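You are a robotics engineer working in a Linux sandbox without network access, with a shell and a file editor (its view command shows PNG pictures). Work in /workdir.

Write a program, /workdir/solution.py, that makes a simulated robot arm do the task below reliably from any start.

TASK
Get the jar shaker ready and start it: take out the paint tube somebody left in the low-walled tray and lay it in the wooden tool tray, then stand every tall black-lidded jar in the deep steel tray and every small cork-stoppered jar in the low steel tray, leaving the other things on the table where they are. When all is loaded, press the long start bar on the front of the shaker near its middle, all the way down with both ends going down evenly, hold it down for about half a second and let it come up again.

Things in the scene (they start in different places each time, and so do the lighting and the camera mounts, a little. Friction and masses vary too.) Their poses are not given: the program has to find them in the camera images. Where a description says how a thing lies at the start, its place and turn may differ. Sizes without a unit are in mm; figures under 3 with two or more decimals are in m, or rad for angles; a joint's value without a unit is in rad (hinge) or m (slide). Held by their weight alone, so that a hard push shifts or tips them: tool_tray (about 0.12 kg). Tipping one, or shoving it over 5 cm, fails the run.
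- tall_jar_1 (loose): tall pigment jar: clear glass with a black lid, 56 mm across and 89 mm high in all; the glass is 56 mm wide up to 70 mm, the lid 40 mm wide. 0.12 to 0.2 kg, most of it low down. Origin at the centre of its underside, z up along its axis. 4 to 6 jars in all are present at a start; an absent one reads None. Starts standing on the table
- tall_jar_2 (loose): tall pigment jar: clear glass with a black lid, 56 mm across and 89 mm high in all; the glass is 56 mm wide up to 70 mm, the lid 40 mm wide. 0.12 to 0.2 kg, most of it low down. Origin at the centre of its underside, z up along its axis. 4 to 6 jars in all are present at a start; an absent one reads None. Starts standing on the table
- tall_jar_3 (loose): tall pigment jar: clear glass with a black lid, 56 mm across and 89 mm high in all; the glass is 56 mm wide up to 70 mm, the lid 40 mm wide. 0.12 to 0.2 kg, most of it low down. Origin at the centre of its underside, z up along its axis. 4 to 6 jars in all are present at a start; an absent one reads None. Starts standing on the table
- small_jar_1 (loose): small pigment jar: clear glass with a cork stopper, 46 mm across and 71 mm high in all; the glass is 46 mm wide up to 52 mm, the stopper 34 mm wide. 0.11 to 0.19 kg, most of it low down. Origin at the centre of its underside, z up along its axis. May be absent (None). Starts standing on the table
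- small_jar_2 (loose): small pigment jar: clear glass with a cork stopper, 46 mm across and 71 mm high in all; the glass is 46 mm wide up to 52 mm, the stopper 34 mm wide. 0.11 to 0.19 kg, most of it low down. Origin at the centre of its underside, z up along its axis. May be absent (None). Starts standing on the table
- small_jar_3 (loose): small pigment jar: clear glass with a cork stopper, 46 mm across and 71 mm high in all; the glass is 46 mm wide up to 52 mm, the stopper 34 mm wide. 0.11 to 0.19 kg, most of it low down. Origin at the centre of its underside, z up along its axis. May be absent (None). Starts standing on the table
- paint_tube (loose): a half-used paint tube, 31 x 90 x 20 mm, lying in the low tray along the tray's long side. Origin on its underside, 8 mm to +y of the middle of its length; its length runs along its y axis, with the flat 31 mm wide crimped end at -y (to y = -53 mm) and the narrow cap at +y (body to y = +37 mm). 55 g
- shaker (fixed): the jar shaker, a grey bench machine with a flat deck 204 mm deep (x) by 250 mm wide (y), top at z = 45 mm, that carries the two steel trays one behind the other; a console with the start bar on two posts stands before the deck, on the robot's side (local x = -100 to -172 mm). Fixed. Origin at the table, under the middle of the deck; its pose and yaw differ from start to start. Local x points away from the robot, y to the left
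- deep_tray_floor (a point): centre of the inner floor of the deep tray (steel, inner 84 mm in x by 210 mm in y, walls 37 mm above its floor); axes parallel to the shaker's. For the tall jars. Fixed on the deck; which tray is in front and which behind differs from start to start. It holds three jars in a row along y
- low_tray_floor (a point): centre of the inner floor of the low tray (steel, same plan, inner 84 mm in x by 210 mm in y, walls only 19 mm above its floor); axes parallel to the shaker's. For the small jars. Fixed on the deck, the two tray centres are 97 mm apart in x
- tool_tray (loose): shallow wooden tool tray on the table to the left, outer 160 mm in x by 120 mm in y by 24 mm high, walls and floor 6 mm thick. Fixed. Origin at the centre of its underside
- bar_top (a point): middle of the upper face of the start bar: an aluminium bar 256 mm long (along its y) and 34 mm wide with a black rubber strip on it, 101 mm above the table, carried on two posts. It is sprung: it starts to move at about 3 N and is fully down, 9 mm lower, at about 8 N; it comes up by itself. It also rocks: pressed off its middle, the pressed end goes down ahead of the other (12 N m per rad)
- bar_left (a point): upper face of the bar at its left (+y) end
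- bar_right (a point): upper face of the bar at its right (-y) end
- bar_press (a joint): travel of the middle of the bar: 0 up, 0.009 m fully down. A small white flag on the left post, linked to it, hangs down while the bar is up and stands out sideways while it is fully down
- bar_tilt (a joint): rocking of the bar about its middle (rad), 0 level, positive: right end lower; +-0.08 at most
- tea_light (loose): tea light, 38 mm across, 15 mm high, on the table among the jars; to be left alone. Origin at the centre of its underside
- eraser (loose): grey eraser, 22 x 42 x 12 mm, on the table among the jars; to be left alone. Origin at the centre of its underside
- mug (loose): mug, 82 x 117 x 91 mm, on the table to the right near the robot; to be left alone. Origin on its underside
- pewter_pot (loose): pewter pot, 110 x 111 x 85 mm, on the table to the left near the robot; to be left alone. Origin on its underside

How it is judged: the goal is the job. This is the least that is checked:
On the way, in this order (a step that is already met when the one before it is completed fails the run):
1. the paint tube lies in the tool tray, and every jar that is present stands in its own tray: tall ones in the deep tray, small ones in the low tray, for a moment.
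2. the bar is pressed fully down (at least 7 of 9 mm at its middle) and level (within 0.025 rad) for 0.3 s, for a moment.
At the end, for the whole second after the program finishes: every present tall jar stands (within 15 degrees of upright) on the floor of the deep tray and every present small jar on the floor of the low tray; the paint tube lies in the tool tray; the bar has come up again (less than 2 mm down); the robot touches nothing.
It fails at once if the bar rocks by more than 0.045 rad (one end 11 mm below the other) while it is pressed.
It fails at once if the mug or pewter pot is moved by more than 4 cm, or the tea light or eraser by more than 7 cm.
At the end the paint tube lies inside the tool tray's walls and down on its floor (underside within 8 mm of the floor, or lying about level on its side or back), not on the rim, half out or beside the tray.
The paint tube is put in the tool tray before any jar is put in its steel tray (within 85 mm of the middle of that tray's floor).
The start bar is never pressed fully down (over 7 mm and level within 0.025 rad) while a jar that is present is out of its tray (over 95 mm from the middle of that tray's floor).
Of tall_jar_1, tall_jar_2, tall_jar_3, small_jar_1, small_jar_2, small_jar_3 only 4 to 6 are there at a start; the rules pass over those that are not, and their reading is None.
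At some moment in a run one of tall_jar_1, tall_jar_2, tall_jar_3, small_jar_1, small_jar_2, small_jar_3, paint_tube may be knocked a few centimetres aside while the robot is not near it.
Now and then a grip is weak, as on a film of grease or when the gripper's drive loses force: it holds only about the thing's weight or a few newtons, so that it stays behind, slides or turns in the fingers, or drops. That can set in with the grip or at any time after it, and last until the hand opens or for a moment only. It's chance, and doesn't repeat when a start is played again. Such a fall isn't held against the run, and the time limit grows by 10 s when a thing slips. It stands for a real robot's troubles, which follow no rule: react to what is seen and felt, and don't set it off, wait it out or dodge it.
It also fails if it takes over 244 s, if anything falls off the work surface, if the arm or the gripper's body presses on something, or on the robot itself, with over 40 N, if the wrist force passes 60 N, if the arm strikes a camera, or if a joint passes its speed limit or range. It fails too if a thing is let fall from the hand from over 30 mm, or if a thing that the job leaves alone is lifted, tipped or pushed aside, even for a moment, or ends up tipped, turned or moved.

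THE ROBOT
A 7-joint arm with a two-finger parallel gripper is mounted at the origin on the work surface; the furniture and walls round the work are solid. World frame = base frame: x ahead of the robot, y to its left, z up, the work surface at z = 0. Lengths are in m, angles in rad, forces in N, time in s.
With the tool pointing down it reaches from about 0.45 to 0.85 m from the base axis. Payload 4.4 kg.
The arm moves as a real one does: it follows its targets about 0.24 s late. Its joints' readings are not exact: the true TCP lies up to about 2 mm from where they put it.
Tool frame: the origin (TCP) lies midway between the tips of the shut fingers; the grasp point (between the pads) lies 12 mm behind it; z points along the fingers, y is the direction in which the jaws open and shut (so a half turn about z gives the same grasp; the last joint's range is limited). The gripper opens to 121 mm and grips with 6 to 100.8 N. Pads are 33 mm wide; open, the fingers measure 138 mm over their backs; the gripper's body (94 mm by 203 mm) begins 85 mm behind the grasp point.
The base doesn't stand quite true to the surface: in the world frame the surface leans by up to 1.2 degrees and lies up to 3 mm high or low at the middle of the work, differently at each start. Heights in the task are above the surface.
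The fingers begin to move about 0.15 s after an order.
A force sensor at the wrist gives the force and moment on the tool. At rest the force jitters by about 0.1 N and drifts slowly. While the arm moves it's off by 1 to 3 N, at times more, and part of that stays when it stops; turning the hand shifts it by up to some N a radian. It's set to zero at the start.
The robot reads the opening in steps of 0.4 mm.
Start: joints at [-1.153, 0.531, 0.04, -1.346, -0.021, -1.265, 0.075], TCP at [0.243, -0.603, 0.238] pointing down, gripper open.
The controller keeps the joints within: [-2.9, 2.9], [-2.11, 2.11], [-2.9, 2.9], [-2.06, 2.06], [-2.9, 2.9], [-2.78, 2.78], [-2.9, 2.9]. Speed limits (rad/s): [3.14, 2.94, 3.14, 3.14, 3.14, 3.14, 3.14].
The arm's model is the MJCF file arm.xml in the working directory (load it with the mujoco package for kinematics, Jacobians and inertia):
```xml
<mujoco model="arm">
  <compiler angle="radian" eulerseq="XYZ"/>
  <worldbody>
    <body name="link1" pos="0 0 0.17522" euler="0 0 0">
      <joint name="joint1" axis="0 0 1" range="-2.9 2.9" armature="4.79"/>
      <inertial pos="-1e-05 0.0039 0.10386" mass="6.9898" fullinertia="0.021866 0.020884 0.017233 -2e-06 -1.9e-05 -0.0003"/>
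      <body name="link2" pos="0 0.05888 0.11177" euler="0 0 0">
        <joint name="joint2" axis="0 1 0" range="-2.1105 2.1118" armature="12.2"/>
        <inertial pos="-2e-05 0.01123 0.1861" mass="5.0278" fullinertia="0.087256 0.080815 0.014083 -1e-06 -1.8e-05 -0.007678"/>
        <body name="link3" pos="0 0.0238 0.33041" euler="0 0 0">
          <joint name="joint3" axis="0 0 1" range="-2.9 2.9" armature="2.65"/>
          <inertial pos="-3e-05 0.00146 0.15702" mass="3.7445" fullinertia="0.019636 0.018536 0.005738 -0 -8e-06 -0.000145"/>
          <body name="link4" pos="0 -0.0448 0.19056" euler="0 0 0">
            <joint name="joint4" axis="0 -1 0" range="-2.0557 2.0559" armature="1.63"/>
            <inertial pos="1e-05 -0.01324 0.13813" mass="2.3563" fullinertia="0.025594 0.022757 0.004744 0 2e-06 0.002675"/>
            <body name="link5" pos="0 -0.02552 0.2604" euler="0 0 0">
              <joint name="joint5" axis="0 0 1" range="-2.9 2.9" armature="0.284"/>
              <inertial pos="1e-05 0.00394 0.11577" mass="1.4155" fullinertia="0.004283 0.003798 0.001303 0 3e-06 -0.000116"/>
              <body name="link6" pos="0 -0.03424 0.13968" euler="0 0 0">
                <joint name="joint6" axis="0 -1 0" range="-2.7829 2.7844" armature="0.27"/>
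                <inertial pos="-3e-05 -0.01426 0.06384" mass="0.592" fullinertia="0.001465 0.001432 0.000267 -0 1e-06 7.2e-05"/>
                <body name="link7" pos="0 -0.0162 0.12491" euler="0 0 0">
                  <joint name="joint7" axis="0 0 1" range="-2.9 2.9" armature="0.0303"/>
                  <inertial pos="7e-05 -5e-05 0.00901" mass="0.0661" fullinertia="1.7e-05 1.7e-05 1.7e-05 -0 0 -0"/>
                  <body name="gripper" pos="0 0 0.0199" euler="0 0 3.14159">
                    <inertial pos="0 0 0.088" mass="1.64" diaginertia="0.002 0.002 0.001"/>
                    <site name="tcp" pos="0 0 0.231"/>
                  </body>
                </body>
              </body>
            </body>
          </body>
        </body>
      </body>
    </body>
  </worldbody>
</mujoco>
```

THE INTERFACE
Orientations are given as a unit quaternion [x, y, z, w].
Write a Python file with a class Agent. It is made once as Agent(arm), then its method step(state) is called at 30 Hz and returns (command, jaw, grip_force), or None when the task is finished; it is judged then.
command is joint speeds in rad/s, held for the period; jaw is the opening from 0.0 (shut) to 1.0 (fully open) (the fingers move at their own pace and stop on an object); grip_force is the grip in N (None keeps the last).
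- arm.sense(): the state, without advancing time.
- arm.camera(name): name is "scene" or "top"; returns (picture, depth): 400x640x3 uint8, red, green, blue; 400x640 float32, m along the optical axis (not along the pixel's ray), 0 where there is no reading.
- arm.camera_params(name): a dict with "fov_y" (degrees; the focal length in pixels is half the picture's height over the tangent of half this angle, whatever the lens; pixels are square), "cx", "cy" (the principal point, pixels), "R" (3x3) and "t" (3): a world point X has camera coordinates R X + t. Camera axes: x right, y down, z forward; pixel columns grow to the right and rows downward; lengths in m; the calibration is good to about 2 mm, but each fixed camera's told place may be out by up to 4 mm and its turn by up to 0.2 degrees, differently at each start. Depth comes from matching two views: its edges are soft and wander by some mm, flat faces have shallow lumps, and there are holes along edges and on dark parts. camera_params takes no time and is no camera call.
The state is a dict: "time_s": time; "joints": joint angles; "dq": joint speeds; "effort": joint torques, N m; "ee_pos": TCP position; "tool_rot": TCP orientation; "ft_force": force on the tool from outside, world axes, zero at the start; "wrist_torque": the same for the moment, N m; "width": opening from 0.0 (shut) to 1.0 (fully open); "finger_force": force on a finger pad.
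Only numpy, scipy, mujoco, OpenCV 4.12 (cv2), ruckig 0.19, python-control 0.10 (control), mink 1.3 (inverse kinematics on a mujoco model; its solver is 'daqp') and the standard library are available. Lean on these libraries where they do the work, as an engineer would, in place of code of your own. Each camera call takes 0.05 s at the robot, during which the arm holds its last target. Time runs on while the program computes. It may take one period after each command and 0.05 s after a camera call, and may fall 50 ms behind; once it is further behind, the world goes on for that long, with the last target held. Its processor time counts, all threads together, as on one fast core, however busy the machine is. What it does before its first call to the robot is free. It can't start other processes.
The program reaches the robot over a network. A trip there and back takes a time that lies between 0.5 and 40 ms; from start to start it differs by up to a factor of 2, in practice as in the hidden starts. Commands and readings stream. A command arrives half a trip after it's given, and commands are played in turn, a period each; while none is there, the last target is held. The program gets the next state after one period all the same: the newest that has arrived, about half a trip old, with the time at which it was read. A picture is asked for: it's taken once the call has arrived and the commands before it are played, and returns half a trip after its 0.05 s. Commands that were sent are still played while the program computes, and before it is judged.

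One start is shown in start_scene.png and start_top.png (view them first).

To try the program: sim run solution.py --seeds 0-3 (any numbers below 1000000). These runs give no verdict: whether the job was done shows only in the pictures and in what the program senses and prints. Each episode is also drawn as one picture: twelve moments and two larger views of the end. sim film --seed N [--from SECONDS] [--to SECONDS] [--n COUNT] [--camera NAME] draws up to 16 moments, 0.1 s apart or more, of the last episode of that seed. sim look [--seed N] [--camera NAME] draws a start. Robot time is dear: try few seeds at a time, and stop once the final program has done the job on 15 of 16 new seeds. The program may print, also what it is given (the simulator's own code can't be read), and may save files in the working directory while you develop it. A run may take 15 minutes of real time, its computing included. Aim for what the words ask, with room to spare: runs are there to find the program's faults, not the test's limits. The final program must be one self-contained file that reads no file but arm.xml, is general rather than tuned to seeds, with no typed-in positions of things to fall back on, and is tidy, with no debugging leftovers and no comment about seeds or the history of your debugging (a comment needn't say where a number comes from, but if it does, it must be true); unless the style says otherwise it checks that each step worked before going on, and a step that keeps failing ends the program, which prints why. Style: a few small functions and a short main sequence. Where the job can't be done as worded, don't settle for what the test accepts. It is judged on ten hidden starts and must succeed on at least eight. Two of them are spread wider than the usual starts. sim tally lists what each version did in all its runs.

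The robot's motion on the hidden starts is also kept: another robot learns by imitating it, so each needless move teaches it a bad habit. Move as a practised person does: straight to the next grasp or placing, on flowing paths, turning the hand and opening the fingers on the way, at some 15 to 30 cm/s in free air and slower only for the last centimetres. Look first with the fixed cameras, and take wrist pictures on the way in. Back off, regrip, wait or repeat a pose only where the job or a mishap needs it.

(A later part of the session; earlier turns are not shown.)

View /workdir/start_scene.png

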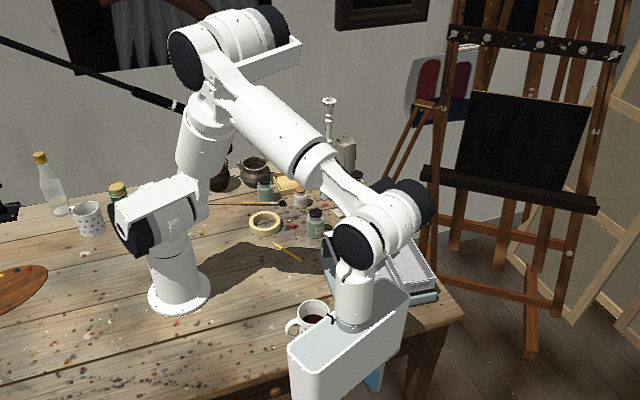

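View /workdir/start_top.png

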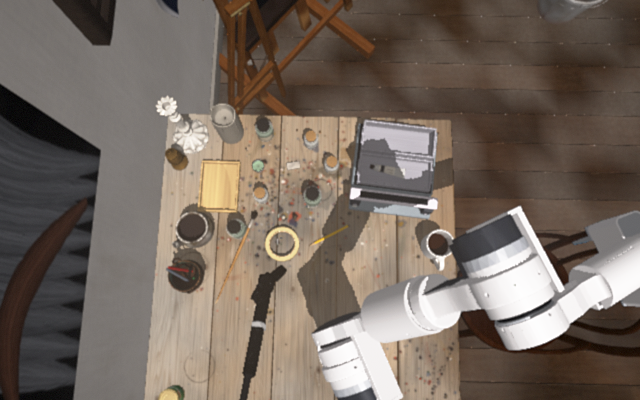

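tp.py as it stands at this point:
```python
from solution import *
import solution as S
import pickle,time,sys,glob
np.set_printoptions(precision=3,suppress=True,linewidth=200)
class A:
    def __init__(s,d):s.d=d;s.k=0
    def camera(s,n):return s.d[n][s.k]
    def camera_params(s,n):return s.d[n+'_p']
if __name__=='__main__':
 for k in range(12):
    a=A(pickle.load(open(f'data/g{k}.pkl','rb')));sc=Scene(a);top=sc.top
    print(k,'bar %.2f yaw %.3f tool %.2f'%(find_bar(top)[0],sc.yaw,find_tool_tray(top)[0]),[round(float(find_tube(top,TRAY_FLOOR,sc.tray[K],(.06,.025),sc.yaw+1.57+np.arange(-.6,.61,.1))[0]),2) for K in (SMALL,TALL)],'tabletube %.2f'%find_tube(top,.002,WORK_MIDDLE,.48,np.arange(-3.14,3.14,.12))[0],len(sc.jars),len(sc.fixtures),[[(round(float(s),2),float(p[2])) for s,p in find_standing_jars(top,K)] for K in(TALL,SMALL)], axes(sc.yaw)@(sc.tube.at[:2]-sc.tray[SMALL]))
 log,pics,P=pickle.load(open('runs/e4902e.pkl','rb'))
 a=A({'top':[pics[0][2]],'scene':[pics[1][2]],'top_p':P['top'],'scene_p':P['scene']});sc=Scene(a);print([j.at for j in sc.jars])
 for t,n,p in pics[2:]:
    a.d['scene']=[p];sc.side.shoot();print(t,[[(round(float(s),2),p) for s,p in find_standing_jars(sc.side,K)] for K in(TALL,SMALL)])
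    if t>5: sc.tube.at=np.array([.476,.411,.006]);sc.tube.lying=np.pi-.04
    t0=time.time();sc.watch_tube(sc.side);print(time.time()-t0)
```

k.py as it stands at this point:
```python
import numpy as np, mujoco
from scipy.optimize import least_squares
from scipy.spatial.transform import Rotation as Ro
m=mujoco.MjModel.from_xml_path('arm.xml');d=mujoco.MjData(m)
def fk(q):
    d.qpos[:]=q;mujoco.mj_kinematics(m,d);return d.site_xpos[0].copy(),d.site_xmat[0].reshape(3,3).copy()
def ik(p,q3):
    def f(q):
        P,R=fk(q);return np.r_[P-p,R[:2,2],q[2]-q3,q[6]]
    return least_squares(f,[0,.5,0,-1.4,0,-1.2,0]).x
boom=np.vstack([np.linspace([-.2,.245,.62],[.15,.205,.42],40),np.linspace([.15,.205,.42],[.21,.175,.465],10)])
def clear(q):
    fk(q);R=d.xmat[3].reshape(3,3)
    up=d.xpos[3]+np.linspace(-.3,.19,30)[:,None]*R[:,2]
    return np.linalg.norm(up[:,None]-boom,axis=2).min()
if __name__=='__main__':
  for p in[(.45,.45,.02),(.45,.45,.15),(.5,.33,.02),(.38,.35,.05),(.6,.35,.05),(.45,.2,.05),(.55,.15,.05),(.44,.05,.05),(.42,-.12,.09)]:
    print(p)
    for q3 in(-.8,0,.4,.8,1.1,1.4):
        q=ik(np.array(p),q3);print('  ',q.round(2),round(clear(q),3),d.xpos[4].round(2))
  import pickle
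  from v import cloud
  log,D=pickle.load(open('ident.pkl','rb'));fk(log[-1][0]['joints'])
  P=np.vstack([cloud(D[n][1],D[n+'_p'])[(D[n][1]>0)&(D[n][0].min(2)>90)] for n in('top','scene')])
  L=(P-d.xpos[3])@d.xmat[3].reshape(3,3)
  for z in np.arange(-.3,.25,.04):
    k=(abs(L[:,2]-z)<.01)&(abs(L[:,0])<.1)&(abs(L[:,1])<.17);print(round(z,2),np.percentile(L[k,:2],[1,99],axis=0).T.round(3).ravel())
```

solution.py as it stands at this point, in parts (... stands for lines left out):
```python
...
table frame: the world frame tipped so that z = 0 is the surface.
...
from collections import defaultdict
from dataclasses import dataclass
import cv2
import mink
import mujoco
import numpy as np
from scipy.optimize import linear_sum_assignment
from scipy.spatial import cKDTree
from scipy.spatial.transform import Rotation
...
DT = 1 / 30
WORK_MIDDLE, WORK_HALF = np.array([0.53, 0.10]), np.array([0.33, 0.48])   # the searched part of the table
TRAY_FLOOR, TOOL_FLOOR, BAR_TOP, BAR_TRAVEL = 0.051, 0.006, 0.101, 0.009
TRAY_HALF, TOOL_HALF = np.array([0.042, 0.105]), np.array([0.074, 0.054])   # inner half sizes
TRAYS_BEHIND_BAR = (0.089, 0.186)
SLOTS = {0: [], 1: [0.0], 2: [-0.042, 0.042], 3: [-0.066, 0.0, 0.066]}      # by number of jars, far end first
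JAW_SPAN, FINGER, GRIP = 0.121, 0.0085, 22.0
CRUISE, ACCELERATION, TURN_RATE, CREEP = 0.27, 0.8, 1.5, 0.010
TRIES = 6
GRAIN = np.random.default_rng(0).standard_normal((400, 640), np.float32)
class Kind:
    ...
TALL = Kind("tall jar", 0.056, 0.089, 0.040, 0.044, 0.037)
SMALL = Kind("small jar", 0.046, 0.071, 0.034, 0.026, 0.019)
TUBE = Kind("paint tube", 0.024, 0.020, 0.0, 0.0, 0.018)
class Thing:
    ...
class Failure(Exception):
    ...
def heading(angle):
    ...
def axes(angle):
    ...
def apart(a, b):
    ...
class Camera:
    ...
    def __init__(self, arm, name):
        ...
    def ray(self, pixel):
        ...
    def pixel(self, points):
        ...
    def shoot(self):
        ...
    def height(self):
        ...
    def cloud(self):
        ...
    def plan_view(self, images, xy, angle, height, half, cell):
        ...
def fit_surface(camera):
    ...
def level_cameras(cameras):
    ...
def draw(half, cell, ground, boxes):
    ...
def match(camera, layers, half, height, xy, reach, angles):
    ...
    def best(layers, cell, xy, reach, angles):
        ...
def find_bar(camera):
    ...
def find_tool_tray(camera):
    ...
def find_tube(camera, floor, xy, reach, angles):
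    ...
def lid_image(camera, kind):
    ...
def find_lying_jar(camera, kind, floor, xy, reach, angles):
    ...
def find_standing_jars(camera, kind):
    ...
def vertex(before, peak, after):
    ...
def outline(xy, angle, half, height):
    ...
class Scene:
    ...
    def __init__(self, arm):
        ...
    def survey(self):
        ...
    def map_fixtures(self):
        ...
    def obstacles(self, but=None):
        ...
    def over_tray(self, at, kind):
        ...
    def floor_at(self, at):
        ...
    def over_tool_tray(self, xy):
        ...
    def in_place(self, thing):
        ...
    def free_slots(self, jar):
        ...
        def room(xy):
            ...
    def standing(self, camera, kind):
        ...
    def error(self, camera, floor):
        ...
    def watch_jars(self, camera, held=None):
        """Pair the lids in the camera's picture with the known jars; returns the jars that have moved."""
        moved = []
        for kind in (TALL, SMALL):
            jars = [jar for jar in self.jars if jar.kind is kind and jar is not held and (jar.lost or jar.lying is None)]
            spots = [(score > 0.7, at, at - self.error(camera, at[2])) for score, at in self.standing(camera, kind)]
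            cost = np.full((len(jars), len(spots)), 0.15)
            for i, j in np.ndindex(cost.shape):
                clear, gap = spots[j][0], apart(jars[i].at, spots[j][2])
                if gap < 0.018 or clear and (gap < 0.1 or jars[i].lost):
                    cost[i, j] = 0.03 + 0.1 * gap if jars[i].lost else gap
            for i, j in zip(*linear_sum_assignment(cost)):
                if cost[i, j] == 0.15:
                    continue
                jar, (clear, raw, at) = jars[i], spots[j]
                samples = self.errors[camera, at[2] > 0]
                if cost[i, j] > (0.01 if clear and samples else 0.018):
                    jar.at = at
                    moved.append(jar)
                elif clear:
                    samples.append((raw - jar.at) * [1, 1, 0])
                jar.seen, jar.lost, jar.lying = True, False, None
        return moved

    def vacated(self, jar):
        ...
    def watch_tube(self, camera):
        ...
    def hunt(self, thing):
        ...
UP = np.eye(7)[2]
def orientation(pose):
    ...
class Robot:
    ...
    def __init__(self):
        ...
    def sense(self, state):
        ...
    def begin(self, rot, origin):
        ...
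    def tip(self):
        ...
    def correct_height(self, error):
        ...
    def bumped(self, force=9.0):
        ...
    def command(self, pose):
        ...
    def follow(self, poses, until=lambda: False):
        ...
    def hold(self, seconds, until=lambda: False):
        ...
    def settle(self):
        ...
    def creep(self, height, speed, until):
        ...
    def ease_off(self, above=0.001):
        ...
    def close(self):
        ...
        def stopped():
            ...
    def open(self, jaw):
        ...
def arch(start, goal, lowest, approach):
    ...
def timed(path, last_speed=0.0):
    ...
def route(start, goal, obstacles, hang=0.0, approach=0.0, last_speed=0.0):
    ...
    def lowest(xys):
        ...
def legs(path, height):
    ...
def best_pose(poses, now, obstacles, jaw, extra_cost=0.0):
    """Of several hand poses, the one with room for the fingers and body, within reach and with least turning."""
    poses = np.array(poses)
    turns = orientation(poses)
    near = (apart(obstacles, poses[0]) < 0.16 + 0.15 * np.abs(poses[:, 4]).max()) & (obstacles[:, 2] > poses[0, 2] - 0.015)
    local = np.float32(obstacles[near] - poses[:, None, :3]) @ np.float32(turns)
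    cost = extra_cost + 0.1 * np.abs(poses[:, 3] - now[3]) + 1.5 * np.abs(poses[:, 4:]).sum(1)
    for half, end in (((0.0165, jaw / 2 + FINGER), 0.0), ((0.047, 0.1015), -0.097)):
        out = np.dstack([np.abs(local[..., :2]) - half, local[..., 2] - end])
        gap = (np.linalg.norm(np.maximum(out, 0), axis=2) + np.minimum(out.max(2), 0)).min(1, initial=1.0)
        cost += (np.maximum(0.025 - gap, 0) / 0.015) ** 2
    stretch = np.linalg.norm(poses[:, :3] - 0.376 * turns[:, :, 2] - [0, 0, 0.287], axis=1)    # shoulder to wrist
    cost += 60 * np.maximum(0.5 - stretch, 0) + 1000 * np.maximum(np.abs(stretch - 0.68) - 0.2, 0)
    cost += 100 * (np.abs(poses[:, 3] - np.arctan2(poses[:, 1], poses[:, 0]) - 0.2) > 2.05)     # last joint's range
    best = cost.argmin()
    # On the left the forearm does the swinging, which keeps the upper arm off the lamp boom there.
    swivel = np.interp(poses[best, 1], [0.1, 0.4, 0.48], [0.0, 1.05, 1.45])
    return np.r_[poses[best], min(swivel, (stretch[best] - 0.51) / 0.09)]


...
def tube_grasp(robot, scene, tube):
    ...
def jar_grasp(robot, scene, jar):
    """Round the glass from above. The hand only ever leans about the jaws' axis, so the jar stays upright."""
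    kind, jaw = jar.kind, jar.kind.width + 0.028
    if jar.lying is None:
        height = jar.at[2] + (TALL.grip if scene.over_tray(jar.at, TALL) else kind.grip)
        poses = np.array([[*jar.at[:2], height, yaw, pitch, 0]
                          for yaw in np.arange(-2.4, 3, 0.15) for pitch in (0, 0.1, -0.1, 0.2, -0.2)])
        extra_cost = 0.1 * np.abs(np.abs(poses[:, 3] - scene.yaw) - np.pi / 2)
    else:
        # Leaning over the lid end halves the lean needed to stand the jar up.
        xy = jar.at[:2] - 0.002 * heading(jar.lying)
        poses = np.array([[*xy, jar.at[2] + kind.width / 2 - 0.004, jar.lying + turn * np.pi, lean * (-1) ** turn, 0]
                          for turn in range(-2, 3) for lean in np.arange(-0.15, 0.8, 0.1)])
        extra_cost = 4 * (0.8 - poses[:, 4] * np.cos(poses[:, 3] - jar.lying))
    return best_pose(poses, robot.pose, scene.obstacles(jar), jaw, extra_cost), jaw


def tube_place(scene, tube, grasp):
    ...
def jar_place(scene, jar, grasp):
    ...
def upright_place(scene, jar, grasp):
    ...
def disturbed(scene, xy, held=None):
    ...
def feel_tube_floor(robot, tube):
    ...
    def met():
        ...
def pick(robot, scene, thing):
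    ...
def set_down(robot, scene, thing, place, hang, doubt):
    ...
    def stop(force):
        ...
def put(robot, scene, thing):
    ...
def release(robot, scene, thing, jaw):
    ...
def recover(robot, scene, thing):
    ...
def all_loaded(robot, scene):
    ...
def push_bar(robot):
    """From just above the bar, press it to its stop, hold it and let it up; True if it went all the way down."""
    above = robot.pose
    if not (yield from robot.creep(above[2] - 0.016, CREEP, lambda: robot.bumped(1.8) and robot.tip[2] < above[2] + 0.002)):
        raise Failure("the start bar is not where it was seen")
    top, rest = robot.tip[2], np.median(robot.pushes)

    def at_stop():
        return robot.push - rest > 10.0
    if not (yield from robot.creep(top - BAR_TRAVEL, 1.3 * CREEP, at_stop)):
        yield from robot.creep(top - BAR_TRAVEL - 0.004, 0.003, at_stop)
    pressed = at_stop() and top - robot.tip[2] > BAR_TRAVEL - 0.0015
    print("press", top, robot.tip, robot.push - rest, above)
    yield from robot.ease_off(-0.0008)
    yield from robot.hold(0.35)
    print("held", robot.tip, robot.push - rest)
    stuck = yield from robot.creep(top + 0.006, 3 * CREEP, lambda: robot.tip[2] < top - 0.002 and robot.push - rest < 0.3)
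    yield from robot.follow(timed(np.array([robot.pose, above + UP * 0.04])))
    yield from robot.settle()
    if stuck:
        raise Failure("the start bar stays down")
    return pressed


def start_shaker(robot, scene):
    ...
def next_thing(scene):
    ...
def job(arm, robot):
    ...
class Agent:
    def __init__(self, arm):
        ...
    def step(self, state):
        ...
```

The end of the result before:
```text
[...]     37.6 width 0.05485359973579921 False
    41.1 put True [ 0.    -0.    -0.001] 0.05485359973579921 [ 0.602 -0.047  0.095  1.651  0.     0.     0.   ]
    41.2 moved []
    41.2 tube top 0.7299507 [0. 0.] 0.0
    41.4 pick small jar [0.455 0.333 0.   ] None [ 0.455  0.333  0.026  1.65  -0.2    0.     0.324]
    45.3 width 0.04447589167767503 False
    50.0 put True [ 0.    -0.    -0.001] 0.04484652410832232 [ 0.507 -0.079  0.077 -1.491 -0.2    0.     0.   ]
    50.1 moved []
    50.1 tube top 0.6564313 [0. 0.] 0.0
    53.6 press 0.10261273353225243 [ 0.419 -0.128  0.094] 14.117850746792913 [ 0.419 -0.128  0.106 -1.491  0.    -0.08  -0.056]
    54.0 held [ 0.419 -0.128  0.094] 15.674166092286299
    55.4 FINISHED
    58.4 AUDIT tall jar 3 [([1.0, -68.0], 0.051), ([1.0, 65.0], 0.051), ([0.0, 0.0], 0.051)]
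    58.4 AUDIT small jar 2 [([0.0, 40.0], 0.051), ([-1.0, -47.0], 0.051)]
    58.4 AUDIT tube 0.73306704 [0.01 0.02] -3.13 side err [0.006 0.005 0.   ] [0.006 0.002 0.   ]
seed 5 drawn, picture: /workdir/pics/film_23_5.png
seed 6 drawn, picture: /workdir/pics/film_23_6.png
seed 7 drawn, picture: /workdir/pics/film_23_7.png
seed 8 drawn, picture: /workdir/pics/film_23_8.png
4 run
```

```bash
cd /workdir; python - <<'E'
s=open('solution.py').read()
def rep(a,b):
    global s
    assert s.count(a)==1,a
    s=s.replace(a,b)
rep("""for score, at in self.standing(camera, kind)]
            cost""","""for score, at in self.standing(camera, kind)
                     if held is None or apart(at, held.at) > 0.03]
            cost""")
rep("ease_off(-0.0008)","ease_off(-0.0003)")
rep("1.5 * np.abs(poses[:, 4:]).sum(1)","3 * np.abs(poses[:, 4:]).sum(1)")
rep("np.maximum(0.025 - gap, 0) / 0.015","np.maximum(0.022 - gap, 0) / 0.012")
rep("extra_cost = 4 * (0.8","extra_cost = 6 * (0.8")
open('solution.py','w').write(s)
E
cat > lying.py <<'E'
from tp import *
from k import fk,clear
rng=np.random.default_rng(0)
for it in range(36):
    d=pickle.load(open(f'data/g{it%12}.pkl','rb'))
    if it<12: globals().setdefault('SC',[]).append(Scene(A(d)))
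    sc=SC[it%12];rb=Robot();rb.sense(d['st']);rb.begin(*sc.frame)
    jar=sc.jars[0];tree=cKDTree(sc.obstacles(jar)[:,:2])
    while 1:
        xy=rng.uniform([.4,0],[.66,.35])
        if tree.query(xy)[0]>.05:break
    jar.at=np.r_[xy,0];jar.lying=rng.uniform(-np.pi,np.pi)
    g,jaw=jar_grasp(rb,sc,jar);p=upright_place(sc,jar,g);out=[]
    for leg in range(3):
        goal=[g,p,None][leg]
        if leg==2: jar.at=np.r_[p[:2],0];a=jar.lying;jar.lying=None;goal=jar_grasp(rb,sc,jar)[0]
        e=0;v=0;b=1
        for pose in route(rb.pose,goal,sc.obstacles(jar if leg==1 else None),.05*(leg==1),.13):
            c=rb.command(pose)[0];P,R=fk(rb.config.q);e=max(e,np.linalg.norm((P-rb.origin)@rb.rot-pose[:3])+.1*np.linalg.norm(rb.rot.T@R-orientation(pose)));v=max(v,abs(c).max());b=min(b,clear(rb.config.q))
        out+=[e,v,b]
    ax=orientation(p)@orientation(g).T@np.r_[heading(a),0]
    print(xy,'%.2f'%a,g[3:],p[[0,1,3,4,6]],'up %.2f'%ax[2],np.array(out))
E
python lying.py
```

```text
[0.566 0.094] -2.88 [ 0.257 -0.15   0.     0.   ] [0.49 0.18 2.1  1.15 0.28] up 0.96 [0.    0.549 0.106 0.    1.156 0.005 0.    1.994 0.005]
[0.643 0.286] -3.12 [ 0.017 -0.75   0.    -0.333] [ 0.53   0.26  -0.6    0.821  0.56 ] up 1.00 [0.04  2.4   0.006 0.017 2.4   0.014 0.    1.729 0.112]
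[0.59  0.061] 2.28 [-0.86  -0.65   0.    -0.099] [0.61  0.06  0.9   0.921 0.   ] up 1.00 [0.    2.375 0.004 0.027 2.4   0.004 0.    1.586 0.009]
[0.541 0.105] -0.49 [-0.486  0.05   0.     0.02 ] [ 0.51  0.08 -1.35 -1.15  0.  ] up 0.93 [0.    0.529 0.103 0.007 2.4   0.006 0.    1.495 0.006]
[0.574 0.227] 0.72 [0.725 0.35  0.    0.438] [ 0.61  0.2   2.4  -1.15  0.35] up 1.00 [0.    0.462 0.043 0.001 2.4   0.043 0.    1.903 0.092]
[0.488 0.137] 2.45 [-0.689  0.15   0.     0.125] [0.51 0.14 1.95 1.15 0.14] up 0.84 [0.    0.498 0.112 0.    1.363 0.005 0.    1.056 0.005]
[0.605 0.084] 2.37 [-0.776 -0.25   0.     0.   ] [0.59 0.06 0.9  1.15 0.  ] up 0.99 [0.    0.616 0.092 0.    2.341 0.052 0.    1.58  0.006]
[0.427 0.22 ] 2.68 [-0.458  0.05   0.    -0.043] [0.45 0.22 1.35 1.15 0.42] up 0.89 [0.    0.538 0.084 0.    1.446 0.006 0.    1.492 0.006]
[0.432 0.101] 0.54 [0.541 0.25  0.    0.   ] [ 0.45  0.08 -1.35 -1.15  0.  ] up 0.99 [0.    0.559 0.091 0.117 2.4   0.004 0.216 2.4   0.004]
[0.654 0.271] -1.20 [-1.201  0.75   0.     0.607] [ 0.61   0.24   1.8   -0.821  0.49 ] up 1.00 [0.    0.394 0.137 0.017 2.4   0.08  0.    1.646 0.091]
[0.586 0.058] -0.66 [-0.656  0.25   0.     0.   ] [ 0.59  0.04 -1.2  -1.15  0.  ] up 0.99 [0.    0.488 0.086 0.018 2.4   0.006 0.    1.541 0.006]
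[0.55  0.068] 0.16 [0.164 0.75  0.    0.   ] [ 0.55   0.06  -1.2   -0.821  0.   ] up 1.00 [0.    0.633 0.055 0.018 2.4   0.042 0.    2.053 0.043]
[0.575 0.068] 0.49 [0.488 0.35  0.    0.   ] [ 0.49   0.18  -0.9   -1.15   0.269] up 1.00 [0.    0.529 0.049 0.06  2.4   0.009 0.    1.984 0.007]
[0.55  0.069] 1.94 [-1.206 -0.45   0.     0.   ] [0.55  0.06  0.75  1.121 0.   ] up 1.00 [0.    1.57  0.076 0.009 2.4   0.051 0.    1.927 0.006]
[0.608 0.168] 1.97 [-1.172 -0.15   0.     0.233] [0.61 0.06 2.25 1.15 0.  ] up 0.96 [0.    0.688 0.089 0.028 2.4   0.008 0.01  2.4   0.007]
[0.638 0.023] 2.10 [-1.037 -0.25   0.     0.   ] [ 0.53  0.06 -0.3   1.15  0.  ] up 0.99 [0.    0.623 0.086 0.    2.046 0.086 0.    2.156 0.112]
[0.658 0.273] -0.09 [-0.091  0.45   0.     0.608] [ 0.61   0.2    2.25  -1.121  0.35 ] up 1.00 [0.    1.044 0.069 0.008 2.4   0.053 0.    1.85  0.092]
[0.423 0.248] 1.82 [1.817 0.45  0.    0.511] [ 0.45   0.24  -0.75  -1.121  0.089] up 1.00 [0.    0.638 0.072 0.181 2.4   0.008 0.    2.386 0.01 ]
[0.608 0.113] 1.86 [-1.278 -0.15   0.     0.038] [0.59 0.06 0.9  1.15 0.  ] up 0.96 [0.    0.683 0.082 0.    2.146 0.065 0.    1.58  0.006]
[0.514 0.206] -2.34 [ 0.8   -0.15   0.     0.072] [0.45 0.22 1.35 1.15 0.42] up 0.96 [0.    0.53  0.098 0.    1.501 0.006 0.    1.492 0.006]
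[0.586 0.315] -0.99 [-0.994  0.55   0.     0.76 ] [ 0.59   0.3   -0.9   -1.021  0.7  ] up 1.00 [0.    0.413 0.126 0.    1.393 0.003 0.035 2.4   0.003]
[0.595 0.225] 1.42 [1.418 0.25  0.    0.432] [ 0.61  0.24  1.95 -1.15  0.49] up 0.99 [0.    0.448 0.061 0.    2.108 0.061 0.    1.701 0.091]
[0.595 0.03 ] -0.47 [-0.466  0.25   0.     0.   ] [ 0.59  0.04 -1.2  -1.15  0.  ] up 0.99 [0.    0.483 0.088 0.023 2.4   0.006 0.    1.541 0.006]
[0.644 0.033] -3.11 [ 0.031 -0.25   0.     0.   ] [0.61 0.04 1.05 1.15 0.  ] up 0.99 [0.    0.56  0.103 0.    1.848 0.033 0.    1.423 0.003]
[0.469 0.291] -2.05 [ 1.088 -0.15   0.     0.081] [0.47 0.22 1.8  1.15 0.42] up 0.96 [0.    0.53  0.086 0.    1.325 0.005 0.    1.215 0.005]
[0.558 0.067] -2.40 [ 0.739 -0.25   0.    -0.102] [0.55 0.06 0.9  1.15 0.  ] up 0.99 [0.    0.545 0.112 0.    1.566 0.005 0.    1.653 0.003]
[0.532 0.285] -1.78 [ 1.364 -0.45   0.     0.11 ] [ 0.55   0.28  -1.35   1.121  0.63 ] up 1.00 [0.    1.109 0.104 0.009 2.4   0.082 0.    1.188 0.107]
[0.504 0.103] -1.40 [-1.4    0.55   0.     0.017] [ 0.51   0.08  -1.2   -1.021  0.   ] up 1.00 [0.    0.407 0.123 0.    2.121 0.007 0.    1.525 0.007]
[0.562 0.207] -1.00 [-1.003  0.75   0.     0.381] [ 0.61   0.2   -0.6   -0.821  0.141] up 1.00 [0.    0.405 0.128 0.    2.259 0.002 0.001 2.4   0.003]
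[0.42  0.187] -2.10 [ 1.041  0.05   0.    -0.225] [0.45  0.18  2.25  1.15  0.022] up 0.89 [0.    0.599 0.07  0.006 2.4   0.004 0.    1.861 0.006]
[0.553 0.046] -2.62 [ 0.526 -0.15   0.     0.   ] [0.59 0.06 0.9  1.15 0.  ] up 0.96 [0.    0.532 0.117 0.    1.758 0.014 0.    1.58  0.006]
[0.511 0.218] -0.77 [-0.77   0.25   0.     0.419] [ 0.45   0.22  -0.75  -1.15  -0.078] up 0.99 [0.    0.464 0.11  0.014 2.4   0.01  0.    2.31  0.003]
[0.43  0.087] 1.92 [-1.217 -0.75   0.    -0.42 ] [ 0.45   0.08  -0.45   0.821  0.   ] up 1.00 [0.    1.88  0.006 0.01  2.4   0.006 0.    1.062 0.08 ]
[0.631 0.026] -3.08 [ 0.059 -0.35   0.     0.   ] [ 0.61  0.24 -0.75  1.15  0.49] up 1.00 [0.    0.594 0.11  0.    1.809 0.086 0.    1.951 0.091]
[0.652 0.025] 1.77 [-1.374 -0.35   0.     0.   ] [0.59 0.04 1.65 1.15 0.  ] up 1.00 [0.    0.839 0.061 0.    2.237 0.005 0.    1.796 0.006]
[0.524 0.045] -0.84 [-0.841  0.35   0.     0.   ] [ 0.55  0.06 -1.05 -1.15  0.  ] up 1.00 [0.    0.457 0.104 0.008 2.4   0.007 0.001 2.4   0.006]
```

```bash
cd /workdir; python - <<'E'
from k import *
for q in([.6,.42,.21,-1.98,0,0,0],[.88,.37,-.36,-2,0,0,0],[1.09,.46,-.83,-2,0,0,0],[1.11,.49,-.93,-2,0,0,0],[1.1,.6,-1.2,-2,0,0,0]):print(clear(q))
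E
sim film --seed 3 --from 12.9 --to 14.4 --n 9 --camera top
```

```text
0.0969441469321985
0.09957907462690861
0.07845059120569502
0.07086384016914035
0.04409453380018544
picture: /workdir/pics/part_1_3.png
```

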